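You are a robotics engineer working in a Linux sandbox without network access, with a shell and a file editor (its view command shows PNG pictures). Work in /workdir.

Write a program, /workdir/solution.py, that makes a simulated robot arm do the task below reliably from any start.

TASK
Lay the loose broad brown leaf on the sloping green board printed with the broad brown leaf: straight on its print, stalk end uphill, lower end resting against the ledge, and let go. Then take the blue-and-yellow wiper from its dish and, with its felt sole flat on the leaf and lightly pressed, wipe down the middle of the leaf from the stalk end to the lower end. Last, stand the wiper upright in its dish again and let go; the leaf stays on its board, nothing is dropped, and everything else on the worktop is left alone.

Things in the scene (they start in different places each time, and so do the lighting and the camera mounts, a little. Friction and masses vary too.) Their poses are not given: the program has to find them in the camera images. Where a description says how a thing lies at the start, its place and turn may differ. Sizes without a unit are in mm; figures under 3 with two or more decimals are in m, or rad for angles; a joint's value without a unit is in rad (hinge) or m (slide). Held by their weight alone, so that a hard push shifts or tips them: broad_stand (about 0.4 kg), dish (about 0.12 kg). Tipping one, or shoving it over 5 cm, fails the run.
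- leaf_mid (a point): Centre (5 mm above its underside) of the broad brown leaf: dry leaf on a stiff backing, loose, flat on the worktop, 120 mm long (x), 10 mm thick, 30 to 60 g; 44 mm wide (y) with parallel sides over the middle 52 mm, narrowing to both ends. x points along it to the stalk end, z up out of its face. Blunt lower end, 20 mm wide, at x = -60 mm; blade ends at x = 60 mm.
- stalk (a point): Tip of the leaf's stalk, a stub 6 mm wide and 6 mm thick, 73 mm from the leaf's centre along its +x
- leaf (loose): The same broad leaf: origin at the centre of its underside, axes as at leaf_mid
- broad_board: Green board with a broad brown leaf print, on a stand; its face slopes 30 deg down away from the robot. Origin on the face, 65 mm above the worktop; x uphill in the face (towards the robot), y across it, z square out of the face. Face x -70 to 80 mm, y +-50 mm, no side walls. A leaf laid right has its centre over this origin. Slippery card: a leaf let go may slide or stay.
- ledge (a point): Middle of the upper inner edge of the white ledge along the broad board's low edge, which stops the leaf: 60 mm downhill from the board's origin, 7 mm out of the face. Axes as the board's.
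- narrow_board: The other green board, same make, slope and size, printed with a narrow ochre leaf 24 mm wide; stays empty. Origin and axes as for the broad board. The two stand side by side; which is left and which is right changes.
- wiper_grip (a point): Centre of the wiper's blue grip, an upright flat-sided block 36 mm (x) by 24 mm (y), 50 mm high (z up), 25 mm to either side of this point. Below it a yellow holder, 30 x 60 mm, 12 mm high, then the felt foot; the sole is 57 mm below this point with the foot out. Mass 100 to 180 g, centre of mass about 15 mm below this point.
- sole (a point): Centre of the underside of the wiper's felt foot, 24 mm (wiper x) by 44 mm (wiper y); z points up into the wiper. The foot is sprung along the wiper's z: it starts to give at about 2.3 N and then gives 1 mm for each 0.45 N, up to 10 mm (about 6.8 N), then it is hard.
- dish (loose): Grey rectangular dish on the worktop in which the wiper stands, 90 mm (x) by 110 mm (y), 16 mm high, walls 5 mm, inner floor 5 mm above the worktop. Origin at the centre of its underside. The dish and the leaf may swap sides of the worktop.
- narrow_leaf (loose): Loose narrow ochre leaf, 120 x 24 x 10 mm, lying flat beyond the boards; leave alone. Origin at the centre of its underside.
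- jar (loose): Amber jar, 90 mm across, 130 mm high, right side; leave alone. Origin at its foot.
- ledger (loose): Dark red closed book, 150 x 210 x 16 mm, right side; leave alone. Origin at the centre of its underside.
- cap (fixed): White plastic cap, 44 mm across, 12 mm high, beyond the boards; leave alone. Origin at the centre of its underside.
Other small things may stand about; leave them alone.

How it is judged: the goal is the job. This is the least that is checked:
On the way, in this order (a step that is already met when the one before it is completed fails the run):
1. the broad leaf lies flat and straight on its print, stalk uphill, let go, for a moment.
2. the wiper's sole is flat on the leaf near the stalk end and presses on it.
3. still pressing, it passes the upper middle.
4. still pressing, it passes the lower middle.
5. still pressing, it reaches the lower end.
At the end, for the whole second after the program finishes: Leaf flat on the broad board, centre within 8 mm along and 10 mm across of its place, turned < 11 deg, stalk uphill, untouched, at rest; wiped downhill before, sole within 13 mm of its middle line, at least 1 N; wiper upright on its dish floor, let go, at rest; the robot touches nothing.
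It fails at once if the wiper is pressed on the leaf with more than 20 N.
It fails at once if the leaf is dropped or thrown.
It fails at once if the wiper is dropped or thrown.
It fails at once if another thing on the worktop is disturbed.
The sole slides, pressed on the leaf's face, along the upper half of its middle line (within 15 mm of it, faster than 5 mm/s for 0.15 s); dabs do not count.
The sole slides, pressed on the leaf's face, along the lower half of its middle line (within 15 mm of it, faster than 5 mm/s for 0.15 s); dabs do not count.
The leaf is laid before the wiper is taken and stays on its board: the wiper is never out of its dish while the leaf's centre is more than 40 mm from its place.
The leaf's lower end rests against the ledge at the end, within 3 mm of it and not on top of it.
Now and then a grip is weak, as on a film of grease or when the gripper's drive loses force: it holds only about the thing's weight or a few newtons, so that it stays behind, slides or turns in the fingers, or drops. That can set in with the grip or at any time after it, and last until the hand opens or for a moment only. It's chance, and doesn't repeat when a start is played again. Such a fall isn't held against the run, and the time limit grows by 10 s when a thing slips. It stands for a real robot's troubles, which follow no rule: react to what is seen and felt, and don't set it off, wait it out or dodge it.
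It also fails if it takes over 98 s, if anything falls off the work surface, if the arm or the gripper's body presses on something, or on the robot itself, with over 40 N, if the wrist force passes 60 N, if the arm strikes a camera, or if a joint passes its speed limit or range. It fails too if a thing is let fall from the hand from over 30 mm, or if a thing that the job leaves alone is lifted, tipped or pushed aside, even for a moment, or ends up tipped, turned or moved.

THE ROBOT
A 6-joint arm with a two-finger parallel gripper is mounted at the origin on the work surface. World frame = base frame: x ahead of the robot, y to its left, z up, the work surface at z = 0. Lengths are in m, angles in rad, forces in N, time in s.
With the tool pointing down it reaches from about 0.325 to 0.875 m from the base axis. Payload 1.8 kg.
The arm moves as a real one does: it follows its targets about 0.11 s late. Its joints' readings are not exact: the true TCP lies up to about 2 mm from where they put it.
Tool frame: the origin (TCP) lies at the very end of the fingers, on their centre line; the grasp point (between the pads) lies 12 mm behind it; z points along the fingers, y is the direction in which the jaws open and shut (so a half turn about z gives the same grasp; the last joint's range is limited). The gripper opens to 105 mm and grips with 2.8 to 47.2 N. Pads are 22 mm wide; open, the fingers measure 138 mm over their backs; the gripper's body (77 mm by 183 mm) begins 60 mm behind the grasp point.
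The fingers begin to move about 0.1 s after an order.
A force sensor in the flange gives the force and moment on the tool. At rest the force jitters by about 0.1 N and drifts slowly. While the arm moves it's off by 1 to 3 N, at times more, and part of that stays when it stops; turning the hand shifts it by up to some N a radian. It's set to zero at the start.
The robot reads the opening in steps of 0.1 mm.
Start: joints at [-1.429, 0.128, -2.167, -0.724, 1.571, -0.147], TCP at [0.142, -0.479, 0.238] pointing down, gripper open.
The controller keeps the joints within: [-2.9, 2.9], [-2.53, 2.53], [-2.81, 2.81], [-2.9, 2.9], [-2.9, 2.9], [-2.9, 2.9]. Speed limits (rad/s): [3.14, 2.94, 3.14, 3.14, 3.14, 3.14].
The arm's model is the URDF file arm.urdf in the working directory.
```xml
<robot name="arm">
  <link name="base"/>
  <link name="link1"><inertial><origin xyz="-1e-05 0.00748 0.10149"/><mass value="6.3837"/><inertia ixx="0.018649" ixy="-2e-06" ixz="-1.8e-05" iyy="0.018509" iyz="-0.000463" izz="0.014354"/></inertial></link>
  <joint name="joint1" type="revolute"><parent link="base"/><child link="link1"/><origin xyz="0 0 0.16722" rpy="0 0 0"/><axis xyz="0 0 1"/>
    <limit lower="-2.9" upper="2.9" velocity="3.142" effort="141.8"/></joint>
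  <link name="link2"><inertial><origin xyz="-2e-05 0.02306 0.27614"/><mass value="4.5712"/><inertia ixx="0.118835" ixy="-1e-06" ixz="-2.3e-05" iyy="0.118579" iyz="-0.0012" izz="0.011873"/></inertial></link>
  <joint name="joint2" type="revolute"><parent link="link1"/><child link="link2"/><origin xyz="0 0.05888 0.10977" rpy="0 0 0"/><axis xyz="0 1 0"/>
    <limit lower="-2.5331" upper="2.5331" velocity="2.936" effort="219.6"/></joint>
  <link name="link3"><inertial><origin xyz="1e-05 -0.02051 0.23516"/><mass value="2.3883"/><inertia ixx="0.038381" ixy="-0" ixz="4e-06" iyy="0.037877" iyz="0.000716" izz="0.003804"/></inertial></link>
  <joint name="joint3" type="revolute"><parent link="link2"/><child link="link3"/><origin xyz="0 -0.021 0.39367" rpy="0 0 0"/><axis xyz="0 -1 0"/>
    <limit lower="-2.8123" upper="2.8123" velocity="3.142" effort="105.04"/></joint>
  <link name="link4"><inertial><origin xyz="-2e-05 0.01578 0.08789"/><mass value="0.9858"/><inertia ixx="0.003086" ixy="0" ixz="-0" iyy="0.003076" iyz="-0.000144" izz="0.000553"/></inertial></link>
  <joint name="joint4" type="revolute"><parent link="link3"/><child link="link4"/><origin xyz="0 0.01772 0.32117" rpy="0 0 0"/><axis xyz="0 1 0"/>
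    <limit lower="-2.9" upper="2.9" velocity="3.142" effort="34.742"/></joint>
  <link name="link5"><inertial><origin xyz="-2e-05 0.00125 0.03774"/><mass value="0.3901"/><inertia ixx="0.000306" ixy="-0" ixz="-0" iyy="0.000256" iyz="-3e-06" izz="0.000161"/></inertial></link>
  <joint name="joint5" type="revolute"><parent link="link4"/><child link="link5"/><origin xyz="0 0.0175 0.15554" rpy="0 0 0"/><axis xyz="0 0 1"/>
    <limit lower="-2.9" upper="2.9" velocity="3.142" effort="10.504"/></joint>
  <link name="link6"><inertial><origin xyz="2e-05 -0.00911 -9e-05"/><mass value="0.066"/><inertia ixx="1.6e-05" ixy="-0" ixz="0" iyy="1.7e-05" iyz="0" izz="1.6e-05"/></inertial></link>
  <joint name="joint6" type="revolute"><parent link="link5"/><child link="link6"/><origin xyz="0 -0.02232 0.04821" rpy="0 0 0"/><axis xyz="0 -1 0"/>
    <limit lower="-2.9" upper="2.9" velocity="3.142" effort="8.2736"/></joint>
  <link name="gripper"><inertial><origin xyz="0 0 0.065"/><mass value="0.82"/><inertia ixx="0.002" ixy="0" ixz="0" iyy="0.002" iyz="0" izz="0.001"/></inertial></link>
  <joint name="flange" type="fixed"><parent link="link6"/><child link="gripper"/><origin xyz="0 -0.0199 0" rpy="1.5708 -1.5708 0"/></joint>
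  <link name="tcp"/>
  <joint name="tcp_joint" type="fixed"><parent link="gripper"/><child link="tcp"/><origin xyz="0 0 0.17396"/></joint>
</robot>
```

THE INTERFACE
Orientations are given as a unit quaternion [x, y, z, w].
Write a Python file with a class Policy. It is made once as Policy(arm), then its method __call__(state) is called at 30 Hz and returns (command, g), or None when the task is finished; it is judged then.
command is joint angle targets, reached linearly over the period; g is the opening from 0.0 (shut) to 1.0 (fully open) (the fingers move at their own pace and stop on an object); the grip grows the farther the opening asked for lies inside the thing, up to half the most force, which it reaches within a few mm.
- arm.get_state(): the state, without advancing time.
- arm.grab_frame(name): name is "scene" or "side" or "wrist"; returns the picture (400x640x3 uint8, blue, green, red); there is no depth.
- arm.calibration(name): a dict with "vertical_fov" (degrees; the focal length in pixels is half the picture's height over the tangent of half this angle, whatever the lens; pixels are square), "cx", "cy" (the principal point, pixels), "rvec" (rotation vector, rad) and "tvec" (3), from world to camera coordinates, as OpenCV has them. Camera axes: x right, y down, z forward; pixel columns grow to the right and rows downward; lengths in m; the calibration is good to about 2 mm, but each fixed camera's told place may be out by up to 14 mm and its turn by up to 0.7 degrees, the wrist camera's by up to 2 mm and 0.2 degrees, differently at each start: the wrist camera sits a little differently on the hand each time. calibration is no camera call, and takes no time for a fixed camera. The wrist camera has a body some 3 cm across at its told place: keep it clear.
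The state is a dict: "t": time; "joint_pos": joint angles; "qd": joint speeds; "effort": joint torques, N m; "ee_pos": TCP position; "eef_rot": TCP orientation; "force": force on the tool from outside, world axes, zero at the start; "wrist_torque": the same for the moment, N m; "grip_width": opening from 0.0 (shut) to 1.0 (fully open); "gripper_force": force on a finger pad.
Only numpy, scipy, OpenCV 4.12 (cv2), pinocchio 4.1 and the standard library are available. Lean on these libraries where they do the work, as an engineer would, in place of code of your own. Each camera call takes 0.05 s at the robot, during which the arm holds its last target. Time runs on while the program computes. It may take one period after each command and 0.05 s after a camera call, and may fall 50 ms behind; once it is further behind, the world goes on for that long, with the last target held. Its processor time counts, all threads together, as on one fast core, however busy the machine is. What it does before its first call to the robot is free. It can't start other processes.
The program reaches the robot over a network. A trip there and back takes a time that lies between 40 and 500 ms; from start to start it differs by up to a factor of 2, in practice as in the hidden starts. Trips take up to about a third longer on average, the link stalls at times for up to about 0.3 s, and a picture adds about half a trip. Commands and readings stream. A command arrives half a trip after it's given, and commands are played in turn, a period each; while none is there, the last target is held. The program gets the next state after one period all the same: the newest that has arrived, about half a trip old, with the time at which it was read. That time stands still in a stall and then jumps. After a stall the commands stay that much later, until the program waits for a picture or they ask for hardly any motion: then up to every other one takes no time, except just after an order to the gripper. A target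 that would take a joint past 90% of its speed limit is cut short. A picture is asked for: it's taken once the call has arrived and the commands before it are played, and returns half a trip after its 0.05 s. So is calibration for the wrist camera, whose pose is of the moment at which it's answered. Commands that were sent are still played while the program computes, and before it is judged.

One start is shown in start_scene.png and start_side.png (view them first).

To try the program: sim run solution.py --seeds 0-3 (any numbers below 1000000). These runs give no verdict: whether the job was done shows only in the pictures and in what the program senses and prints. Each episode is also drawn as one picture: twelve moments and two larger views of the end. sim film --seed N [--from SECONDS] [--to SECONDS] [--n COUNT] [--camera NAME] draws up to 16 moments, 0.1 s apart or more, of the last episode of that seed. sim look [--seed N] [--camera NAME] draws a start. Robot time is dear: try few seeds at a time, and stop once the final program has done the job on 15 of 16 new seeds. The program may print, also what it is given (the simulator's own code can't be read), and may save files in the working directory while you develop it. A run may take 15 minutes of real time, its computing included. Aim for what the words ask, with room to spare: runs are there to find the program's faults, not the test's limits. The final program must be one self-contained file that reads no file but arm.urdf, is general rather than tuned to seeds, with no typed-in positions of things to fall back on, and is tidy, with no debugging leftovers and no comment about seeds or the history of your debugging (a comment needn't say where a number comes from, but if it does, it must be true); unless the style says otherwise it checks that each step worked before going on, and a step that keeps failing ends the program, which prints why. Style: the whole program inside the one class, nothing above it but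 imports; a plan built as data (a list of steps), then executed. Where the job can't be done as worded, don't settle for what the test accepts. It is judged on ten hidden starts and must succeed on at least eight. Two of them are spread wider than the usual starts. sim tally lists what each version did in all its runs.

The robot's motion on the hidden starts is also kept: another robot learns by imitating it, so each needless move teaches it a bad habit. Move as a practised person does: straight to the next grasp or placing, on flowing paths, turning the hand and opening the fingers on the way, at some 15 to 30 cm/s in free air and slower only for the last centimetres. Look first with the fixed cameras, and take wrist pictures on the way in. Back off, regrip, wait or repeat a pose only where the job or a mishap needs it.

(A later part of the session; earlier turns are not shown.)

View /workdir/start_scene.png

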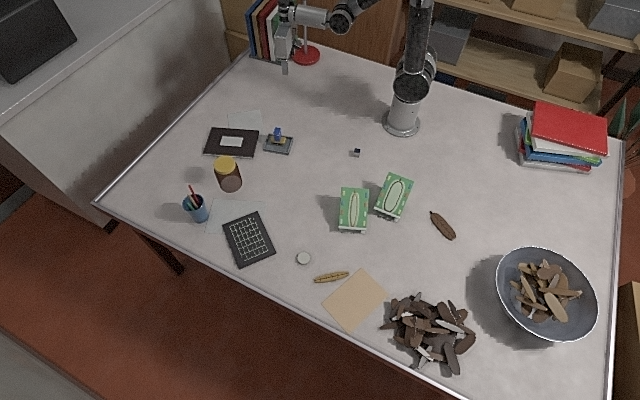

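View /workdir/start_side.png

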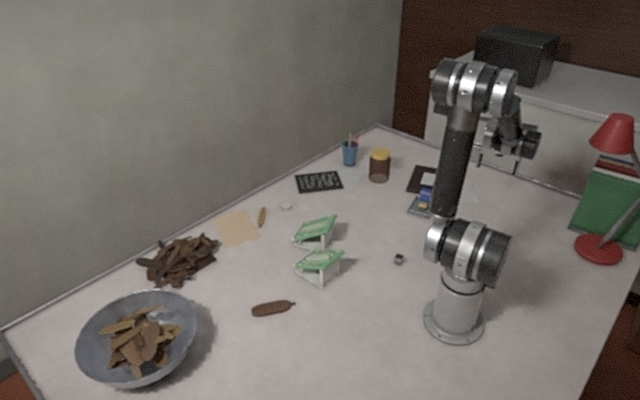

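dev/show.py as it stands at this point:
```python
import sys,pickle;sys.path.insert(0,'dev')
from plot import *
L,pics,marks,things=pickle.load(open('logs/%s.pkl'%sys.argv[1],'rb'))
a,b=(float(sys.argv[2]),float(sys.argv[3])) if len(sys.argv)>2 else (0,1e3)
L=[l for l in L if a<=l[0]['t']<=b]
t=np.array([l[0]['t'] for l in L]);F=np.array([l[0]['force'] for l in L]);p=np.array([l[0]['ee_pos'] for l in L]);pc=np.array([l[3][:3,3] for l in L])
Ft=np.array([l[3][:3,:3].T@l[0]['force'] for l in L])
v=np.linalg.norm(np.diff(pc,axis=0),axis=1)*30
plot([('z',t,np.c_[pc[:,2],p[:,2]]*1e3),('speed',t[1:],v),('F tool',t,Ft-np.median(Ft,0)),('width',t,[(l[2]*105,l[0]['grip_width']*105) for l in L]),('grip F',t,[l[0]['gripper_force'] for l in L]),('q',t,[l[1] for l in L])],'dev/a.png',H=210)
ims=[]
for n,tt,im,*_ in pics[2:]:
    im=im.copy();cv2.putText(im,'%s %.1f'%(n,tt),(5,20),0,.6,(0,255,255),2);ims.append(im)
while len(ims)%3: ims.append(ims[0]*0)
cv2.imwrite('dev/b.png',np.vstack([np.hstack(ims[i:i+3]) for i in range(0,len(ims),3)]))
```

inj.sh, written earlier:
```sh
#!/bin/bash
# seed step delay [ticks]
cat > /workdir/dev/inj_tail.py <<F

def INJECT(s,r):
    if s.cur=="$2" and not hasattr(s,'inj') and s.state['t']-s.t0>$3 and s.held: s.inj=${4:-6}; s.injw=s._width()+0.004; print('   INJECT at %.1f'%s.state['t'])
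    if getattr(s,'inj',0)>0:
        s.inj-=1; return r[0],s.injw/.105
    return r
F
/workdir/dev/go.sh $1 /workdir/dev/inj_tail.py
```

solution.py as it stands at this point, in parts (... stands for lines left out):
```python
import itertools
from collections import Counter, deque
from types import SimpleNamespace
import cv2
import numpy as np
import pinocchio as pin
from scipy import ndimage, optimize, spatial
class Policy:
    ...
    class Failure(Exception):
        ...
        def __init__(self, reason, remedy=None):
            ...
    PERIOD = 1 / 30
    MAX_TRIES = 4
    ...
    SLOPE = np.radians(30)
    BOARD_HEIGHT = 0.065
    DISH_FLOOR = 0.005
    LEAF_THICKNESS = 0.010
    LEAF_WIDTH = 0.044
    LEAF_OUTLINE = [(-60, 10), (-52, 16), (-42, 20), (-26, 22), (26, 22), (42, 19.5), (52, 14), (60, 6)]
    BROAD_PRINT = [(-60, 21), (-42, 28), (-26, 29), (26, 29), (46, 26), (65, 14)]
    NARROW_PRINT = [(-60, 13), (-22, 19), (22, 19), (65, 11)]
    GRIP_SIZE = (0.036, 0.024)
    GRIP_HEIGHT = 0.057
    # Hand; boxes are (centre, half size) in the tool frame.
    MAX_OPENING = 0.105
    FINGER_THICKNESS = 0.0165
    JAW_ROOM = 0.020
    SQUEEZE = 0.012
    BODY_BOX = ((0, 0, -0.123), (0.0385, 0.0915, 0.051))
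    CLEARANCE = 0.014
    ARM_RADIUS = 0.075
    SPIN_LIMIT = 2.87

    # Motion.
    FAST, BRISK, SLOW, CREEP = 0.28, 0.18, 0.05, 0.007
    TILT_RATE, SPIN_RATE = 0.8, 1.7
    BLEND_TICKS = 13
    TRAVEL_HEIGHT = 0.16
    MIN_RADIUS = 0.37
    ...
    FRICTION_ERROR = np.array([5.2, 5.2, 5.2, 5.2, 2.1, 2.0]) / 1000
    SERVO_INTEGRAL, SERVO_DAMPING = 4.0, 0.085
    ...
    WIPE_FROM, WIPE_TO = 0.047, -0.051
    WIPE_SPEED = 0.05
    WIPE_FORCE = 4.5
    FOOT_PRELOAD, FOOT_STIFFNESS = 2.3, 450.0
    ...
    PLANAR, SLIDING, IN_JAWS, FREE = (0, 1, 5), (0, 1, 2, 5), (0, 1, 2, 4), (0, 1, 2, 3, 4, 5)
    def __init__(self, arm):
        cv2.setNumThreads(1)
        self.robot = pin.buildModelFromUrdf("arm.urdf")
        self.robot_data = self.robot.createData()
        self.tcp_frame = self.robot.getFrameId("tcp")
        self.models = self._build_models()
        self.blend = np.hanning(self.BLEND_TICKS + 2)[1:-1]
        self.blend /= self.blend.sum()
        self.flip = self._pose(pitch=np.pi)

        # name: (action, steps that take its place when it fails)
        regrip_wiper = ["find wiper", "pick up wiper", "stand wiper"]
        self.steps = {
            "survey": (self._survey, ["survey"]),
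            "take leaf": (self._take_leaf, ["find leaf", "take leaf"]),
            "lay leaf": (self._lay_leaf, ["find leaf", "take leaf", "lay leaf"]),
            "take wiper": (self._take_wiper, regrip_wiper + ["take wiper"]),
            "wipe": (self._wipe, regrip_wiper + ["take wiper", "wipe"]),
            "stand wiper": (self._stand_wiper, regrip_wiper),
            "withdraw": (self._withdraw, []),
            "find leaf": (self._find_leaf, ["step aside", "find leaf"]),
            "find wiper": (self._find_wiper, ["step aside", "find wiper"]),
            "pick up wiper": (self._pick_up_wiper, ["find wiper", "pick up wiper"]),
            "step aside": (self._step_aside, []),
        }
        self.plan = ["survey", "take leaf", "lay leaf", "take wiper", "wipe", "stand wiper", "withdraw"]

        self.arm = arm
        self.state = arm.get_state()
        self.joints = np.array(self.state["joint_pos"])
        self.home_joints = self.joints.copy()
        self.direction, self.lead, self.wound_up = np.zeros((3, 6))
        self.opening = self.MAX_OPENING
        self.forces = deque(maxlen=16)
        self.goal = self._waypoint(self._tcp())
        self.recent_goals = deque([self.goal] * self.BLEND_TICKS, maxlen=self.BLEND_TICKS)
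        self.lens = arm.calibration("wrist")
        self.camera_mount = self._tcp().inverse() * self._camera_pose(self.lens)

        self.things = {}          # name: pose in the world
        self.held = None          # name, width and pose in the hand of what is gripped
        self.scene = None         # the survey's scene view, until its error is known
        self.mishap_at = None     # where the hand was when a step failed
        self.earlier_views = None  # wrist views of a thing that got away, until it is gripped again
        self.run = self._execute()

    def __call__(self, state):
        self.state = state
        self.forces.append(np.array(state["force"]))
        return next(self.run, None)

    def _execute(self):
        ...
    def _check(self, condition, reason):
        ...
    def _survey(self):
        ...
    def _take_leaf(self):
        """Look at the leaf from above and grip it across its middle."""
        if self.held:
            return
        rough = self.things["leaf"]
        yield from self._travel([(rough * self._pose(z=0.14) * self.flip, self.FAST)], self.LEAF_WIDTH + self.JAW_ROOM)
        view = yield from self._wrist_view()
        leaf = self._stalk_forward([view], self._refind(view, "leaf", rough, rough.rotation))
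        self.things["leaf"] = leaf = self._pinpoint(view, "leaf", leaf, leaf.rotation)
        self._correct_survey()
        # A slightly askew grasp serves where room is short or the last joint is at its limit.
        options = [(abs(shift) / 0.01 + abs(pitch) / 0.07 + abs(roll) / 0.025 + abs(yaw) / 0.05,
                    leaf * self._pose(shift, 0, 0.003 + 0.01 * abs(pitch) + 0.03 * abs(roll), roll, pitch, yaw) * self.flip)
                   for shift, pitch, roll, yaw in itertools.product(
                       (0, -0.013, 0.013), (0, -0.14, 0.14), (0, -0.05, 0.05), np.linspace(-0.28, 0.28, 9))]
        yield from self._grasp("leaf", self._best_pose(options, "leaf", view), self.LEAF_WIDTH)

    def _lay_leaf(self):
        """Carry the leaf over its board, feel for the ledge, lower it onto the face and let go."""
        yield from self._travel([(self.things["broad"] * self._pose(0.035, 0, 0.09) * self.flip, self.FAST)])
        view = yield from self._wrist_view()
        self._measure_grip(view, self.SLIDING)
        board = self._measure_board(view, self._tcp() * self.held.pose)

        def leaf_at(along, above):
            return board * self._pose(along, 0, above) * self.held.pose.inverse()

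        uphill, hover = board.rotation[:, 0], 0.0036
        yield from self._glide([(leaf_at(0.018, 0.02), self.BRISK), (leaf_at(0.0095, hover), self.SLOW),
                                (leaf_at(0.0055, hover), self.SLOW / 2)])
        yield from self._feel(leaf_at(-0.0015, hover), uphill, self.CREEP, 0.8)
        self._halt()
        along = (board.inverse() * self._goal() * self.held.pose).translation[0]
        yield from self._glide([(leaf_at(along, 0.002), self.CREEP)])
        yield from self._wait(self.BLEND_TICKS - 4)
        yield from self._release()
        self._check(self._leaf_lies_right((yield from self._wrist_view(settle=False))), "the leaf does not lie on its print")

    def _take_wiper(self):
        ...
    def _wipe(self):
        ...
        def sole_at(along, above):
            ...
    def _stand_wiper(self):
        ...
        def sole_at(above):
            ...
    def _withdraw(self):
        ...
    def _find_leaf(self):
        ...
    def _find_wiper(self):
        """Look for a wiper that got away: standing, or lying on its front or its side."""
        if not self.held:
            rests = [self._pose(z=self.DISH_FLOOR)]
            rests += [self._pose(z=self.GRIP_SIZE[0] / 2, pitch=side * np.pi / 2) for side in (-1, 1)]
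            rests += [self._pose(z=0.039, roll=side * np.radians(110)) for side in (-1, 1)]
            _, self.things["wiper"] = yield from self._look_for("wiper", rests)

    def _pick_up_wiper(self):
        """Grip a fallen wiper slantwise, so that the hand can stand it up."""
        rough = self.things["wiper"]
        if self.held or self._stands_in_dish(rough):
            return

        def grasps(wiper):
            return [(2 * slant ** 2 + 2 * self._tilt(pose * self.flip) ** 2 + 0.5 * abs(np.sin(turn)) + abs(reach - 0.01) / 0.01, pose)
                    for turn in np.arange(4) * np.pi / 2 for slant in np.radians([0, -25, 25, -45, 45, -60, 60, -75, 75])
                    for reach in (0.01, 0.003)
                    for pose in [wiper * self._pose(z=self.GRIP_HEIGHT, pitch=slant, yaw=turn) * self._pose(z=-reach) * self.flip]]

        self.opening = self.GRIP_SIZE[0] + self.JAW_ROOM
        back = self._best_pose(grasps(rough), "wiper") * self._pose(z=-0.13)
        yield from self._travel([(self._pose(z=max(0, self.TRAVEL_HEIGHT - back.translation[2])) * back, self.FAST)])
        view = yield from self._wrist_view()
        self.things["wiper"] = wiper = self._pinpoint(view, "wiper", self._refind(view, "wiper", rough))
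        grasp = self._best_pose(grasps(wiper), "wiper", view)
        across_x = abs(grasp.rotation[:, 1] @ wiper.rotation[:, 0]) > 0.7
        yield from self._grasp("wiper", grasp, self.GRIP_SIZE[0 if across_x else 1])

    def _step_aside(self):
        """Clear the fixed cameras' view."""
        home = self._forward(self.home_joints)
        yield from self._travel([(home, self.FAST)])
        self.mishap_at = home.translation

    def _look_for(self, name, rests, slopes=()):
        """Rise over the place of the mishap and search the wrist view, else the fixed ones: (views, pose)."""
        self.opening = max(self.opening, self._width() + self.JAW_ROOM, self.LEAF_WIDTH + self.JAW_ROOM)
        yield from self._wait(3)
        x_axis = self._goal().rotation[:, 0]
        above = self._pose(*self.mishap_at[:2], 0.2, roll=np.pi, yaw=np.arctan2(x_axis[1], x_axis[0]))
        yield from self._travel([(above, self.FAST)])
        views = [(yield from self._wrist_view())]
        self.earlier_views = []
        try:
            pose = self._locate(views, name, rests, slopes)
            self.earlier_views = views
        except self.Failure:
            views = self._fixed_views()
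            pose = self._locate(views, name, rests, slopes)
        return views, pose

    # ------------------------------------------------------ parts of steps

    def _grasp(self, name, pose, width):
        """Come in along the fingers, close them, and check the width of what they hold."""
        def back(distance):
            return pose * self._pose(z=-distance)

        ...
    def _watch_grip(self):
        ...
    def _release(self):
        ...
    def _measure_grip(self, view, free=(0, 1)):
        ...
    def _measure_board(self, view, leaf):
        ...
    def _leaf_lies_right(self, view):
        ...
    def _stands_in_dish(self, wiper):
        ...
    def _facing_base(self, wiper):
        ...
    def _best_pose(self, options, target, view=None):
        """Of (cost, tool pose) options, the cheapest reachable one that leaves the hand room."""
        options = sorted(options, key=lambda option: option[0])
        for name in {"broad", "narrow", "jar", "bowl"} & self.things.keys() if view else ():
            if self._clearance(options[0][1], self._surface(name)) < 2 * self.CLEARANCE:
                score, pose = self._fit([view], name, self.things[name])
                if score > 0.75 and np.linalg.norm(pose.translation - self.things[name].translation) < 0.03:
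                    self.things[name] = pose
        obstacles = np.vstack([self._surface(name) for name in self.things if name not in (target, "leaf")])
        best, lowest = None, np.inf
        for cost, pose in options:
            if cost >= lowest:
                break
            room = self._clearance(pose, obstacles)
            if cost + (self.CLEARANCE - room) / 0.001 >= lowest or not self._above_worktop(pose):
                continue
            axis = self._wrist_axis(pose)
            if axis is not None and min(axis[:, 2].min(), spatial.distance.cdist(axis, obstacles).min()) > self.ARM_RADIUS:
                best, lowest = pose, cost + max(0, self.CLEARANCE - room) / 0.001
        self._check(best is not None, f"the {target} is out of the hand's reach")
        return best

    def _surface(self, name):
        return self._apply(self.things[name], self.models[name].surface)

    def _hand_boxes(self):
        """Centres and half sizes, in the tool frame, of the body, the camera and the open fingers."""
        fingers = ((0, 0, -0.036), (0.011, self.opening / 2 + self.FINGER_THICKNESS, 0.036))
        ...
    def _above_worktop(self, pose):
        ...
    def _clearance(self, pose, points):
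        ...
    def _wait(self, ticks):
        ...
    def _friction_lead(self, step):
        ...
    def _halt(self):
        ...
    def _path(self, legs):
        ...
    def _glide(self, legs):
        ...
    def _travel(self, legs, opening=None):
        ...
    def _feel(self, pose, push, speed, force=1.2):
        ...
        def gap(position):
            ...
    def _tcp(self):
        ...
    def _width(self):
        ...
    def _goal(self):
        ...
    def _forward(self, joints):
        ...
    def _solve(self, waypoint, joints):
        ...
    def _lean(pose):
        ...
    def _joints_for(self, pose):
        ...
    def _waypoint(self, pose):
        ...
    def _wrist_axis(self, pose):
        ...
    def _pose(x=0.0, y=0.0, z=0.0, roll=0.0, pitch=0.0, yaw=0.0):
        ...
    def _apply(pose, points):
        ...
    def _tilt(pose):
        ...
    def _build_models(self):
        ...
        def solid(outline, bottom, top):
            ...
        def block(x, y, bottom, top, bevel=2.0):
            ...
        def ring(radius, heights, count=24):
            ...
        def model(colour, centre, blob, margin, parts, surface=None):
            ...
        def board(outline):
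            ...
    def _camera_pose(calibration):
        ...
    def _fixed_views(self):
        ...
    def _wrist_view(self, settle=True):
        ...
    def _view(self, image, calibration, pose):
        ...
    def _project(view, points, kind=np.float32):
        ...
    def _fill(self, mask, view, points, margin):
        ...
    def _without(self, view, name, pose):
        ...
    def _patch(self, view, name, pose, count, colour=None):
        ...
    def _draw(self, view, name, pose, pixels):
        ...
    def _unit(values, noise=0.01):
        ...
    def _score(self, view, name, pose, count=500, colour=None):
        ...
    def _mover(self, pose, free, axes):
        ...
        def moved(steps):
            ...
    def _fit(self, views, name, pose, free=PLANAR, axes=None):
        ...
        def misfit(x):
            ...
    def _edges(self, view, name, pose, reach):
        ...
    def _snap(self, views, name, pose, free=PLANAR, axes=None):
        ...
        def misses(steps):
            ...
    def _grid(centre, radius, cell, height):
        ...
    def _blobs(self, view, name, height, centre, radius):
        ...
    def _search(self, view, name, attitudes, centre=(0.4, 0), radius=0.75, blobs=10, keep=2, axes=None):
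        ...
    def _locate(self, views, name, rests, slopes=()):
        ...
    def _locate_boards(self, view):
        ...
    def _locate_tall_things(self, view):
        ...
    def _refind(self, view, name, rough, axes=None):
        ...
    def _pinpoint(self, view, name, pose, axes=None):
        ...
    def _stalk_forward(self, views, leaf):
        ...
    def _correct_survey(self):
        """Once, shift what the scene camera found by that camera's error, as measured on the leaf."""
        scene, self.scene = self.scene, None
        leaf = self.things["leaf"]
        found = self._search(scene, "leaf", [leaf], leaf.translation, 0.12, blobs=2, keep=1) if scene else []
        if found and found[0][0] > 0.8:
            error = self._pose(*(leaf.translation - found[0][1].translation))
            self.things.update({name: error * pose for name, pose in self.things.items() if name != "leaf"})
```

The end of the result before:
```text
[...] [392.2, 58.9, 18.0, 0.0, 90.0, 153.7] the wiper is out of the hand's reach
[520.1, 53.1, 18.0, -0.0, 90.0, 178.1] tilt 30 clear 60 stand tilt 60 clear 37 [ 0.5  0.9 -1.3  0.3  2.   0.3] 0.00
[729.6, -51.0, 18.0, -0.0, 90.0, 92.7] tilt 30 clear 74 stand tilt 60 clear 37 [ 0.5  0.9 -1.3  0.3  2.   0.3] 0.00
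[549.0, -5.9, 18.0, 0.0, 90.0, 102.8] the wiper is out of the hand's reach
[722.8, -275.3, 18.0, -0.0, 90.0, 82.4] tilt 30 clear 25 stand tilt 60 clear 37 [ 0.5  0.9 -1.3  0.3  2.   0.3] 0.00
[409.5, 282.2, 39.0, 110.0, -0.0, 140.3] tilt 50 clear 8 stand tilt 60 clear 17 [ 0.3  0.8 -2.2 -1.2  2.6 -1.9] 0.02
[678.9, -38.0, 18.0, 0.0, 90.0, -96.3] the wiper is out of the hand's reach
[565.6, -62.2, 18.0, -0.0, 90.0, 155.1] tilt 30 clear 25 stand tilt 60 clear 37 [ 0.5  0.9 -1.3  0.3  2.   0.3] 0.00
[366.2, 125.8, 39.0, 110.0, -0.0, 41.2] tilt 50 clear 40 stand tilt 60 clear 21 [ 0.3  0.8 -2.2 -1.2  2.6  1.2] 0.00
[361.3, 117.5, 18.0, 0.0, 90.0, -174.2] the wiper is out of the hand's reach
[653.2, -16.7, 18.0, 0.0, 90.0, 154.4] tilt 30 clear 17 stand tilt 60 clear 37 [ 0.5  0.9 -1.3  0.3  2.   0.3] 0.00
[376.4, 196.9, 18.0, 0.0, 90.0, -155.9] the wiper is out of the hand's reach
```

```bash
cd /workdir; python3 - <<'E'
s=open('solution.py').read()
def rep(a,b,n=1):
    global s
    assert s.count(a)>=1,a
    s=s.replace(a,b)
a=s.index("        options = [(abs(shift) / 0.01"); b=s.index('        yield from self._grasp("leaf"')
s=s[:a]+'''        options = []
        for shift, pitch, roll, yaw in itertools.product((0, -0.013, 0.013, -0.026, 0.026), (0, -0.14, 0.14, -0.4, 0.4),
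                                                         (0, -0.05, 0.05), np.linspace(-0.28, 0.28, 9)):
            height = 0.003 + 0.01 * abs(pitch) + 0.03 * abs(roll)
            cost = (shift / 0.008) ** 2 + (pitch / 0.1) ** 2 + abs(roll) / 0.02 + abs(yaw) / 0.04
            options.append((cost, leaf * self._pose(shift, 0, height, roll, pitch, yaw) * self.flip))
'''+s[b:]
rep('''        yield from self._travel([(self.things["broad"] * self._pose(0.035, 0, 0.09) * self.flip, self.FAST)])
        view = yield from self._wrist_view()
        self._measure_grip(view, self.SLIDING)
        board = self._measure_board(view, self._tcp() * self.held.pose)

        def leaf_at(along, above):
            return board * self._pose(along, 0, above) * self.held.pose.inverse()

''','''        def leaf_at(along, above):
            return self.things["broad"] * self._pose(along, 0, above) * self.held.pose.inverse()

        yield from self._travel([(leaf_at(0.035, 0.087), self.FAST)])
        view = yield from self._wrist_view()
        self._measure_grip(view, self.SLIDING)
        board = self._measure_board(view, self._tcp() * self.held.pose)
''')
rep("        self._correct_survey()\n","        if self.clear_spot is None:\n            self.clear_spot = leaf.translation\n            self._correct_survey()\n")
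rep('''        """Once, shift what the scene camera found by that camera's error, as measured on the leaf."""
        scene, self.scene = self.scene, None
        leaf = self.things["leaf"]
        found = self._search(scene, "leaf", [leaf], leaf.translation, 0.12, blobs=2, keep=1) if scene else []
''','''        """Shift what the scene camera found by that camera's error, as measured on the leaf."""
        leaf = self.things["leaf"]
        found = self._search(self.scene, "leaf", [leaf], leaf.translation, 0.12, blobs=2, keep=1)
''')
a=s.index("        self.things = {}"); b=s.index("        self.run = ")
s=s[:a]+'''        self.things = {}            # name: pose in the world
        self.held = None            # what is gripped, and how
        self.scene = None           # the survey's view from the scene camera
        self.clear_spot = None      # where the leaf lay at first
        self.mishap_at = None       # where the hand was when a step failed
        self.earlier_views = None   # wrist views of a thing that got away, until it is gripped again
'''+s[b:]
a=s.index("    def _pick_up_wiper"); b=s.index("    def _step_aside")
s=s[:a]+'''    def _pick_up_wiper(self):
        """Grip a fallen wiper: slantwise, so that the hand can stand it up, or failing that square to its length."""
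        rough = self.things["wiper"]
        if self.held or self._stands_in_dish(rough):
            return

        def grasps(wiper):
            options = []
            for turn, slant, reach in itertools.product(np.radians([0, 90, 180, 270]),
                                                        np.radians([0, -25, 25, -45, 45, -60, 60, -90, 90]), (0.01, 0.003)):
                pose = wiper * self._pose(z=self.GRIP_HEIGHT, pitch=slant, yaw=turn) * self._pose(z=-reach) * self.flip
                lean = self._tilt(pose * self.flip)
                options.append((2 * slant ** 2 + 2 * lean ** 2 + abs(np.sin(turn)) / 2 - reach / 0.01, pose))
            return options

        self.opening = self.GRIP_SIZE[0] + self.JAW_ROOM
        back = self._best_pose(grasps(rough), "wiper") * self._pose(z=-0.13)
        yield from self._travel([(self._pose(z=max(0, self.TRAVEL_HEIGHT - back.translation[2])) * back, self.FAST)])
        view = yield from self._wrist_view()
        self.things["wiper"] = wiper = self._pinpoint(view, "wiper", self._refind(view, "wiper", rough))
        grasp = self._best_pose(grasps(wiper), "wiper", view)
        across_x = abs(grasp.rotation[:, 1] @ wiper.rotation[:, 0]) > 0.7
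        yield from self._grasp("wiper", grasp, self.GRIP_SIZE[0 if across_x else 1])

    def _turn_wiper(self):
        """Lay a wiper that is held square to its length down again, its grip towards where the hand has room to lean."""
        if not self.held or self._tilt(self.held.pose * self.flip) < 1.3:
            return
        rest = self._pose(z=self.things["wiper"].translation[2] + 0.002) * pin.SE3(self.things["wiper"].rotation, np.zeros(3))
        x, y, _ = self.clear_spot
        outward = np.arctan2(y, x) - np.arctan2(rest.rotation[1, 2], rest.rotation[0, 2])
        grip = rest.act(np.array([0, 0, self.GRIP_HEIGHT]))
        obstacles = self._obstacles("wiper")
        options = []
        for turn in np.linspace(-1.2, 1.2, 9):
            lying = self._pose(x, y, yaw=outward + turn) * self._pose(-grip[0], -grip[1]) * rest
            behind = lying.act(np.array([0, 0, 0.18])) + (0, 0, 0.06)
            room = min(np.linalg.norm(obstacles - behind, axis=1).min(), 0.13)
            options.append((abs(turn) - room / 0.02, lying * self.held.pose.inverse()))
        down = self._best_pose(options, "wiper")
        yield from self._travel([(self._pose(z=0.15) * down, self.FAST), (self._pose(z=0.02) * down, self.BRISK), (down, self.SLOW)])
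        yield from self._wait(self.BLEND_TICKS)
        self.things["wiper"], self.earlier_views = down * self.held.pose, []
        yield from self._release()

'''+s[b:]
rep('regrip_wiper = ["find wiper", "pick up wiper", "stand wiper"]','regrip_wiper = ["find wiper", "pick up wiper", "turn wiper", "pick up wiper", "stand wiper"]')
rep('''            "pick up wiper": (self._pick_up_wiper, ["find wiper", "pick up wiper"]),
''','''            "pick up wiper": (self._pick_up_wiper, regrip_wiper[:-1]),
            "turn wiper": (self._turn_wiper, regrip_wiper[:3]),
''')
rep('obstacles = np.vstack([self._surface(name) for name in self.things if name not in (target, "leaf")])','obstacles = self._obstacles(target)')
rep('''    def _surface(self''','''    def _obstacles(self, target):
        return np.vstack([self._surface(name) for name in self.things if name not in (target, "leaf")])

    def _surface(self''')
rep("if cost + (self.CLEARANCE - room) / 0.001 >= lowest or not self._above_worktop(pose):","if room < -0.005 or cost + (self.CLEARANCE - room) / 0.001 >= lowest or not self._above_worktop(pose):")
rep("ARM_RADIUS = 0.075","ARM_RADIUS = 0.068")
open('solution.py','w').write(s)
E
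dev/inj.sh 102 "wipe" 1.2;  dev/inj.sh 105 "wipe" 0.25; dev/inj.sh 104 "lay leaf" 2.2
```

```text
seed 102: ran (67.56 s, 2.08 s of it while the program computed)
  peaks (forces smoothed over 0.04 s; joint_speed as a share of its limit): {'wrist_N': 9.5, 'joint_speed': 0.45}
  printed:
    0.0 -- survey
    id 74393
       locate leaf 2 [416.1, -355.9, 0.0, 0.0, -0.0, 136.2] [0.96, 0.31]
       locate wiper 2 [484.8, 410.4, 5.0, 0.0, -0.0, 145.1] [0.93, 0.19]
    0.1 -- take leaf
       best [0.0, 0.0, 0.0, 0.0, -0.0, 0.0] clear 74 -> 74
    4.4 -- lay leaf
       grip [2.8, -0.5, -2.7, -0.0, -0.0, -0.2] 0.88->0.91
       9.71 feel: short of the end by 3.9
       leaf on board True [0.0, 0.0, 0.0, 0.0, 0.0, 0.0] share 0.85
    10.7 -- take wiper
       wiper vs home [0.0, 0.0, 0.0, 0.0, -0.0, 0.0]
       best [0.0, 0.0, 0.0, 0.0, 0.0, 0.0] clear 29 -> 29
    14.8 -- wipe
       INJECT at 16.0
    16.5 s: 'wipe' failed: the wiper slipped from the fingers
    16.5 -- find wiper
       locate wiper 2 [808.5, 272.2, 18.0, 0.0, 90.0, 140.0] [-0.04, 0.85]
    18.1 -- pick up wiper
       wiper vs home [-332.0, -69.6, 13.0, 0.0, 90.0, -4.7]
       best [-2.6, 0.0, -0.3, 0.0, -15.0, 0.0] clear 74 -> 79
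    20.8 s: 'pick up wiper' failed: the wiper is not where it was seen
    20.8 -- find wiper
       locate wiper 1 [790.0, 304.2, 18.0, -0.0, 90.0, 148.6] [0.89]
    22.3 -- pick up wiper
       wiper vs home [-298.3, -85.1, 13.0, 0.0, 90.0, 3.9]
       best [-7.1, 0.0, -2.9, -0.0, -45.0, 0.0] clear 59 -> 92
       best [-2.6, 0.0, -0.3, 0.0, -15.0, -0.0] clear 77 -> 85
    25.5 -- turn wiper
    25.5 -- pick up wiper
    25.5 -- turn wiper
    25.5 -- pick up wiper
    25.5 -- stand wiper
       best [0.0, 0.0, 0.0, 0.0, 0.0, -0.0] clear 35 -> 35
       grip [-6.1, -0.2, -1.3, 0.0, 5.9, 0.0] 0.88->0.92
       30.16 feel: short of the end by 0.9
       wiper vs home [-2.3, 1.1, 0.0, -0.0, 0.0, 2.3]
    30.6 -- take wiper
       wiper vs home [-3.8, 1.2, 0.0, -0.0, 0.0, 0.1]
       best [0.0, 0.0, 0.0, 0.0, 0.0, -0.0] clear 29 -> 29
    35.0 -- wipe
       grip [-0.2, -0.9, 0.0, -0.0, 0.0, 0.0] 0.93->0.94
       leaf on board False [0.0, 0.0, 0.0, 0.0, 0.0, 0.0] share 0.92
    37.0 s: 'wipe' failed: the leaf has moved
    37.0 -- stand wiper
       best [0.0, 0.0, 0.0, 0.0, 0.0, -0.0] clear 29 -> 29
       grip [-0.0, 0.1, 0.0, -0.0, 0.0, 0.0] 0.96->0.95
       40.17 feel: short of the end by 1.5
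       wiper vs home [-0.4, -0.8, 0.0, -0.0, 0.0, 1.3]
    40.6 -- find leaf
       locate leaf 1 [536.2, 170.3, 60.8, -5.5, -29.5, -172.5] [0.93]
    42.8 -- take leaf
       best [0.0, 0.0, 0.0, 0.0, 0.0, 0.0] clear 3 -> 3
    46.3 -- lay leaf
       grip [1.8, -0.4, 1.1, -0.0, -0.0, -0.9] 0.87->0.90
       49.67 feel: short of the end by 3.1
       leaf on board True [0.0, 0.0, -0.0, 0.0, 0.0, 0.0] share 0.87
    51.0 -- take wiper
       wiper vs home [0.2, -0.8, 0.0, -0.0, 0.0, 0.3]
       best [0.0, 0.0, -0.0, 0.0, 0.0, -0.0] clear 29 -> 29
    54.8 -- wipe
       grip [-0.6, -0.6, 0.0, -0.0, 0.0, 0.0] 0.92->0.93
       leaf on board True [0.0, 0.0, 0.0, 0.0, 0.0, 0.0] share 0.97
       57.92 feel: short of the end by 8.1
       grip [0.0, -0.0, -0.0, -0.0, 0.0, 0.0] 0.94->0.94
    61.1 -- stand wiper
       best [0.0, 0.0, -0.0, 0.0, 0.0, -0.0] clear 29 -> 29
       grip [-0.0, -0.1, 0.0, -0.0, 0.0, 0.0] 0.95->0.95
       64.54 feel: short of the end by 1.5
       wiper vs home [-0.3, 0.1, 0.0, -0.0, 0.0, 2.1]
    65.0 -- withdraw
    65.9 s: done.
seed 102 drawn, picture: /workdir/pics/film_21_102.png
1 run
seed 105: ran (34.43 s, 0.85 s of it while the program computed)
  peaks (forces smoothed over 0.04 s; joint_speed as a share of its limit): {'wrist_N': 9.26, 'joint_speed': 0.45}
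  printed:
    0.1 -- survey
    id 98873
       locate leaf 2 [417.5, -423.2, 0.0, 0.0, -0.0, 71.0] [0.96, 0.87]
       locate wiper 2 [460.2, 300.1, 5.0, 0.0, -0.0, 13.0] [0.92, 0.48]
    0.1 -- take leaf
       best [0.0, 0.0, -0.0, 0.0, 0.0, 0.0] clear 83 -> 83
    4.7 -- lay leaf
       grip [0.3, 1.9, -0.2, 0.0, -0.0, 0.1] 0.86->0.91
       10.18 feel: short of the end by 3.5
       leaf on board True [0.0, 0.0, 0.0, 0.0, -0.0, 0.0] share 0.88
    11.6 -- take wiper
       wiper vs home [0.0, 0.0, 0.0, 0.0, -0.0, 0.0]
       best [0.0, 0.0, 0.0, 0.0, 0.0, 0.0] clear 31 -> 31
    15.7 -- wipe
       INJECT at 15.9
    16.4 s: 'wipe' failed: the wiper slipped from the fingers
    16.4 -- find wiper
       locate wiper 1 [478.7, 297.7, 5.0, 0.0, -0.0, 12.3] [0.97]
    17.7 -- pick up wiper
       wiper vs home [2.2, 2.4, 0.0, 0.0, 0.0, -179.4]
    17.7 -- turn wiper
    17.7 -- pick up wiper
       wiper vs home [2.2, 2.4, 0.0, 0.0, 0.0, -179.4]
    17.7 -- stand wiper
    17.7 -- take wiper
       wiper vs home [2.2, 2.5, 0.0, 0.0, -0.0, 0.6]
       best [0.0, 0.0, 0.0, 0.0, 0.0, 0.0] clear 30 -> 30
    20.9 -- wipe
       grip [0.6, 1.7, -0.0, 0.0, -0.0, 0.0] 0.90->0.90
       leaf on board True [0.0, 0.0, -0.0, 0.0, -0.0, 0.0] share 0.94
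       24.35 feel: short of the end by 5.2
       grip [-0.0, 0.0, 0.0, -0.0, -0.0, 0.0] 0.92->0.92
    27.5 -- stand wiper
       best [0.0, 0.0, 0.0, 0.0, 0.0, 0.0] clear 40 -> 40
       grip [0.2, 0.3, -0.0, 0.0, -0.0, 0.0] 0.93->0.92
       31.17 feel: short of the end by 1.3
       wiper vs home [-1.0, 0.2, 0.0, 0.0, -0.0, 1.7]
    31.8 -- withdraw
    32.6 s: done.
seed 105 drawn, picture: /workdir/pics/film_22_105.png
1 run
seed 104: ran (39.57 s, 0.79 s of it while the program computed)
  peaks (forces smoothed over 0.04 s; joint_speed as a share of its limit): {'wrist_N': 10.33, 'joint_speed': 0.55}
  printed:
    0.0 -- survey
    id 41548
       locate leaf 2 [518.2, 254.8, 0.0, 0.0, -0.0, 147.6] [0.96, 0.62]
       locate wiper 2 [518.0, -268.7, 5.0, 0.0, -0.0, 10.4] [0.89, 0.74]
    0.1 -- take leaf
       best [0.0, 0.0, 0.0, 0.0, 0.0, 0.0] clear 41 -> 41
    6.3 -- lay leaf
       grip [1.1, -0.2, -0.8, -0.0, -0.0, -0.7] 0.78->0.84
       INJECT at 8.5
    9.1 s: 'lay leaf' failed: the leaf slipped from the fingers
    9.1 -- find leaf
       locate leaf 1 [653.1, 48.4, 0.0, 0.0, 0.0, -6.9] [0.97]
    10.9 -- take leaf
         snap leaf () 0.7 [1.9, 0.7, 0.0, 0.0, 0.0, -1.3] [654.2, 47.0, 0.0, 0.0, 0.0, -8.2]
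         snap leaf ((0, 1, 2, 3, 4, 5),) 0.74 [2.9, -1.3, 6.2, -5.4, 0.1, -0.6] [655.1, 46.0, 8.7, -11.3, -2.6, -7.2]
       best [0.0, 0.0, 0.0, 0.0, -0.0, 12.0] clear 25 -> 22
    15.6 -- lay leaf
       grip [1.5, -0.6, 0.3, -0.0, 0.0, 1.0] 0.80->0.80
       20.61 feel: short of the end by 4.4
       leaf on board True [0.0, 0.0, 0.0, 0.0, 0.0, 0.0] share 0.86
    21.7 -- take wiper
       wiper vs home [0.0, 0.0, 0.0, 0.0, 0.0, 0.0]
       best [0.0, 0.0, 0.0, 0.0, 0.0, 0.0] clear 31 -> 31
    26.0 -- wipe
       grip [-0.3, 0.7, 0.0, 0.0, 0.0, 0.0] 0.93->0.92
       leaf on board True [0.0, 0.0, 0.0, 0.0, 0.0, 0.0] share 0.94
       29.52 feel: short of the end by 6.9
       grip [0.1, -0.3, -0.0, -0.0, 0.0, 0.0] 0.93->0.94
    32.7 -- stand wiper
       best [0.0, 0.0, 0.0, 0.0, 0.0, 0.0] clear 42 -> 42
       grip [0.1, 0.3, -0.0, 0.0, 0.0, 0.0] 0.93->0.94
       36.49 feel: short of the end by 1.4
       wiper vs home [-0.7, 0.5, 0.0, 0.0, 0.0, 1.5]
    37.0 -- withdraw
    37.9 s: done.
seed 104 drawn, picture: /workdir/pics/film_23_104.png
1 run
```

```bash
cd /workdir; python3 dev/show.py 41548; cp dev/b.png dev/c.png; python3 dev/show.py 74393; python3 -c "
import cv2;a=cv2.imread('dev/b.png');cv2.imwrite('dev/b.png',cv2.resize(a[400:2800],None,fx=.8,fy=.8));a=cv2.imread('dev/c.png');cv2.imwrite('dev/c.png',a[:800])"
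```

View /workdir/dev/b.png

View /workdir/dev/c.png

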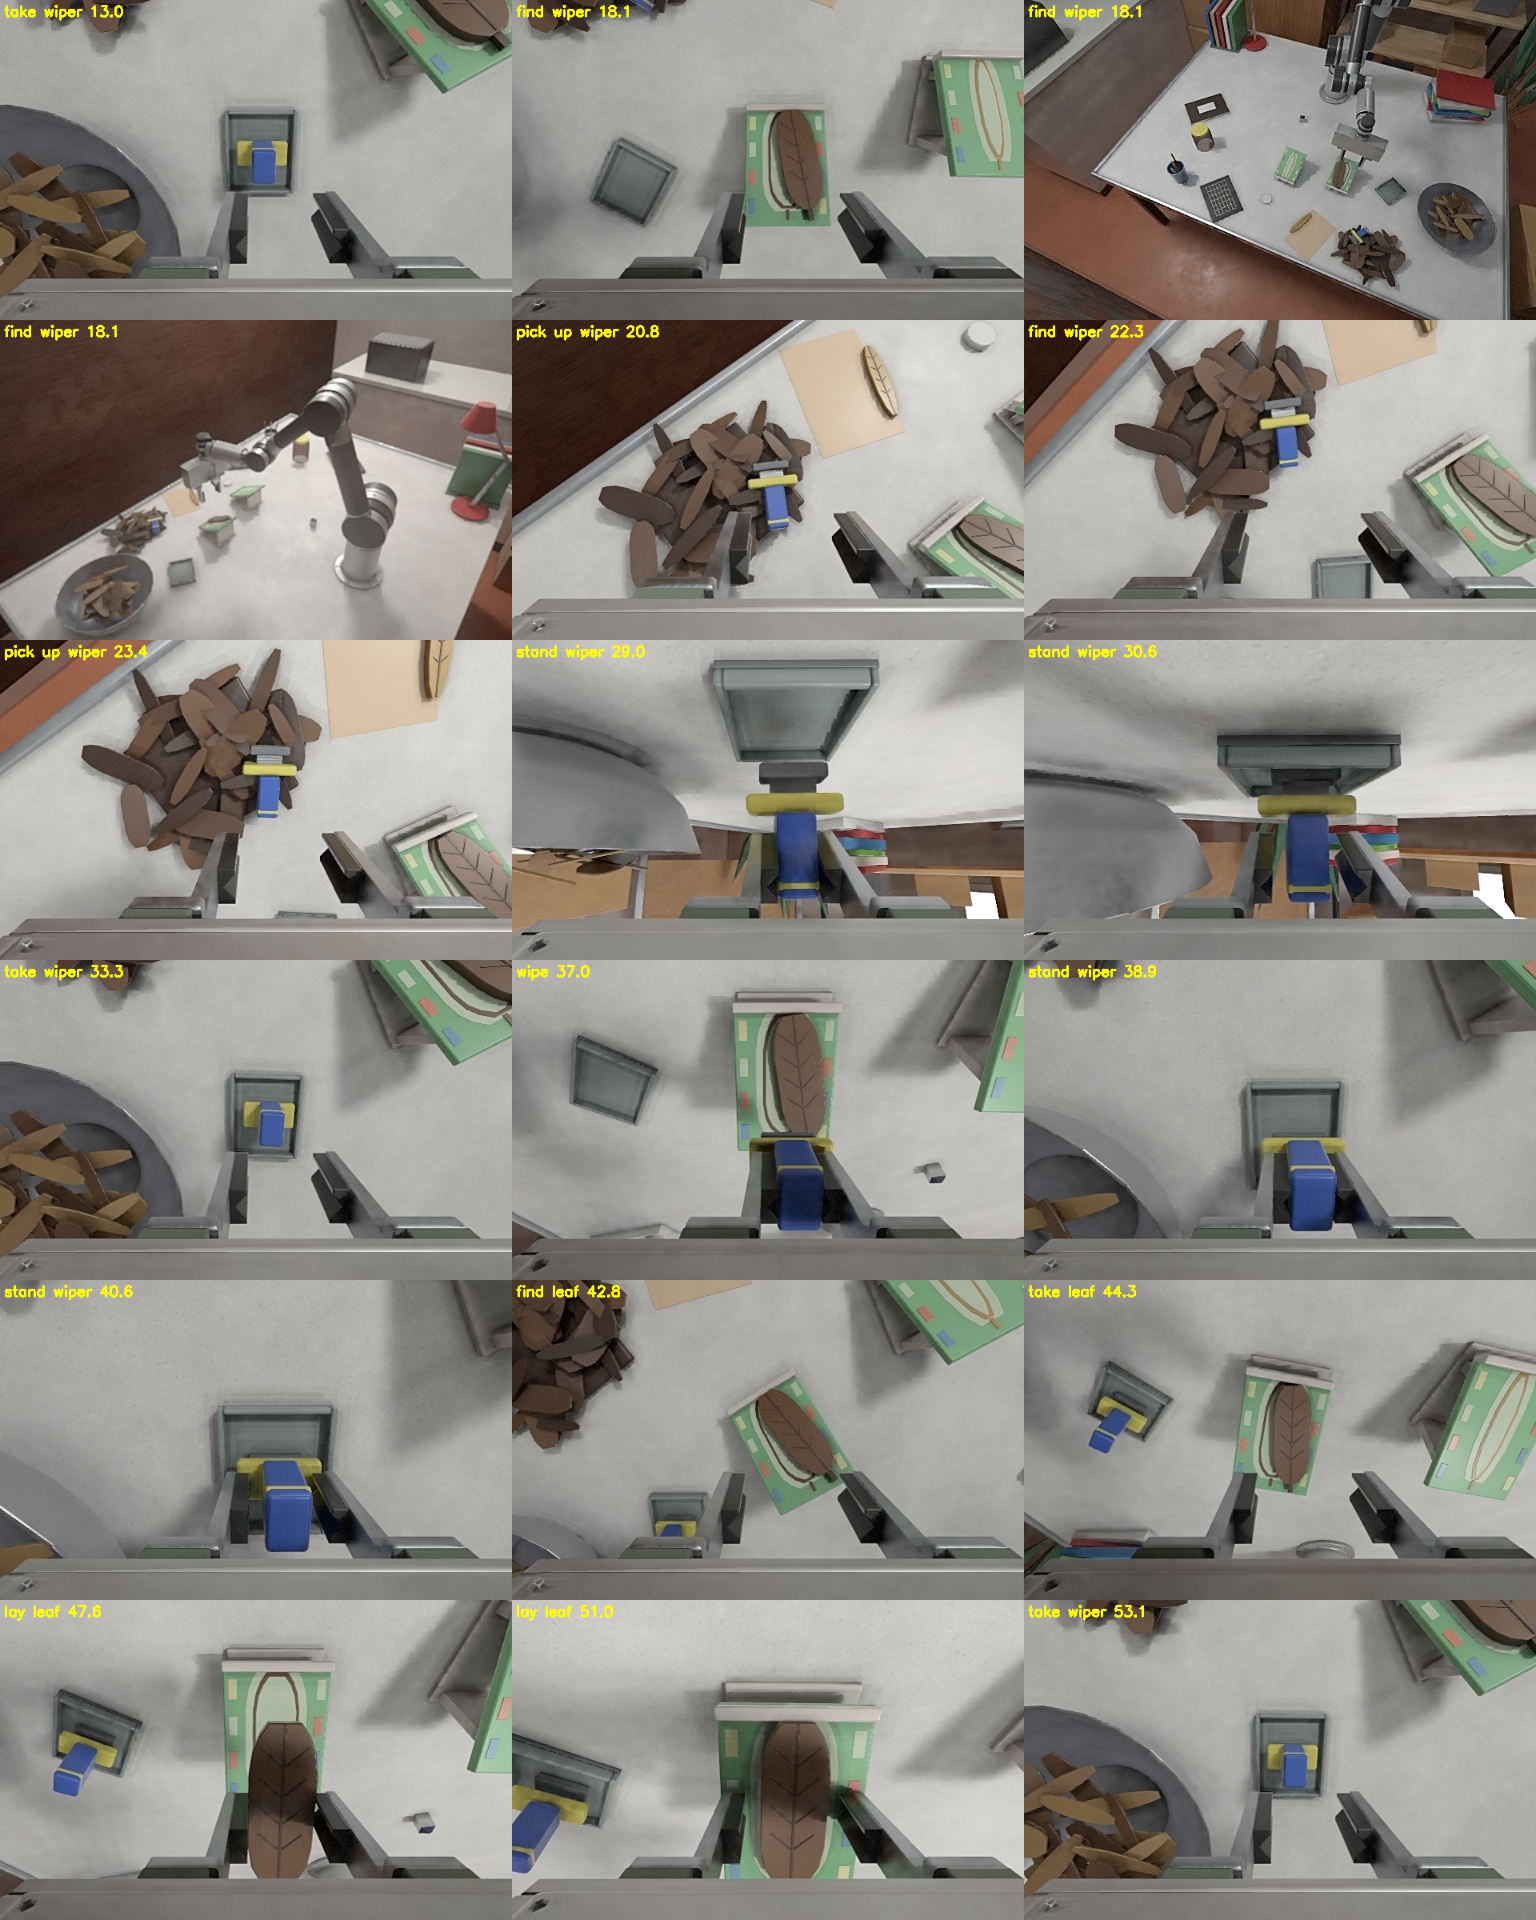

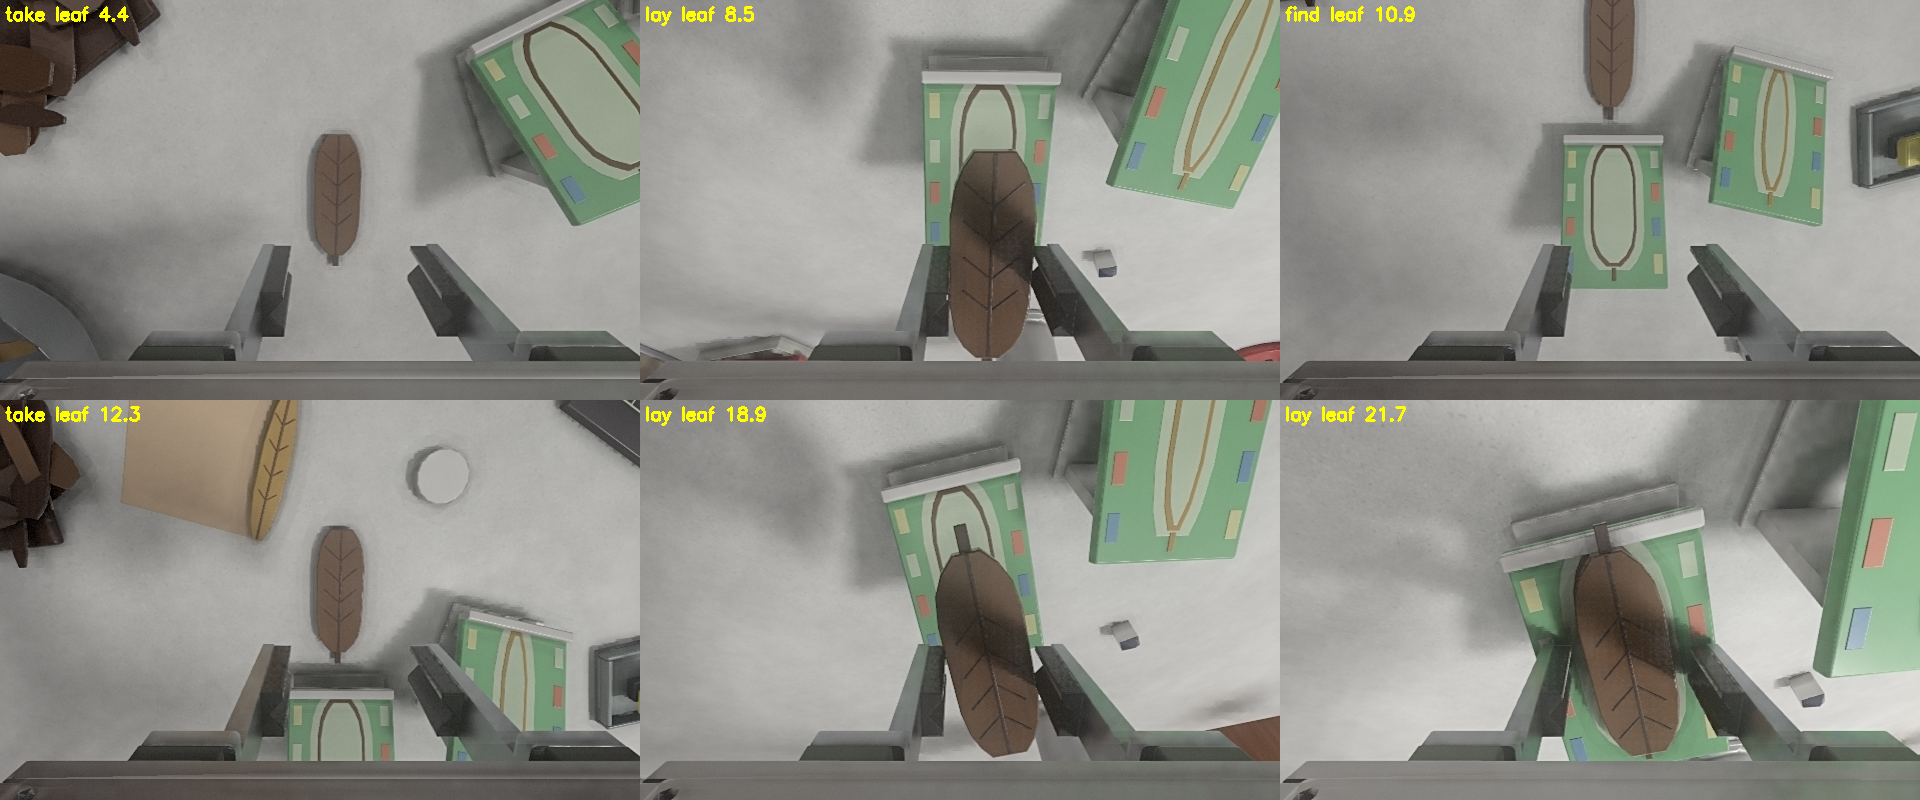

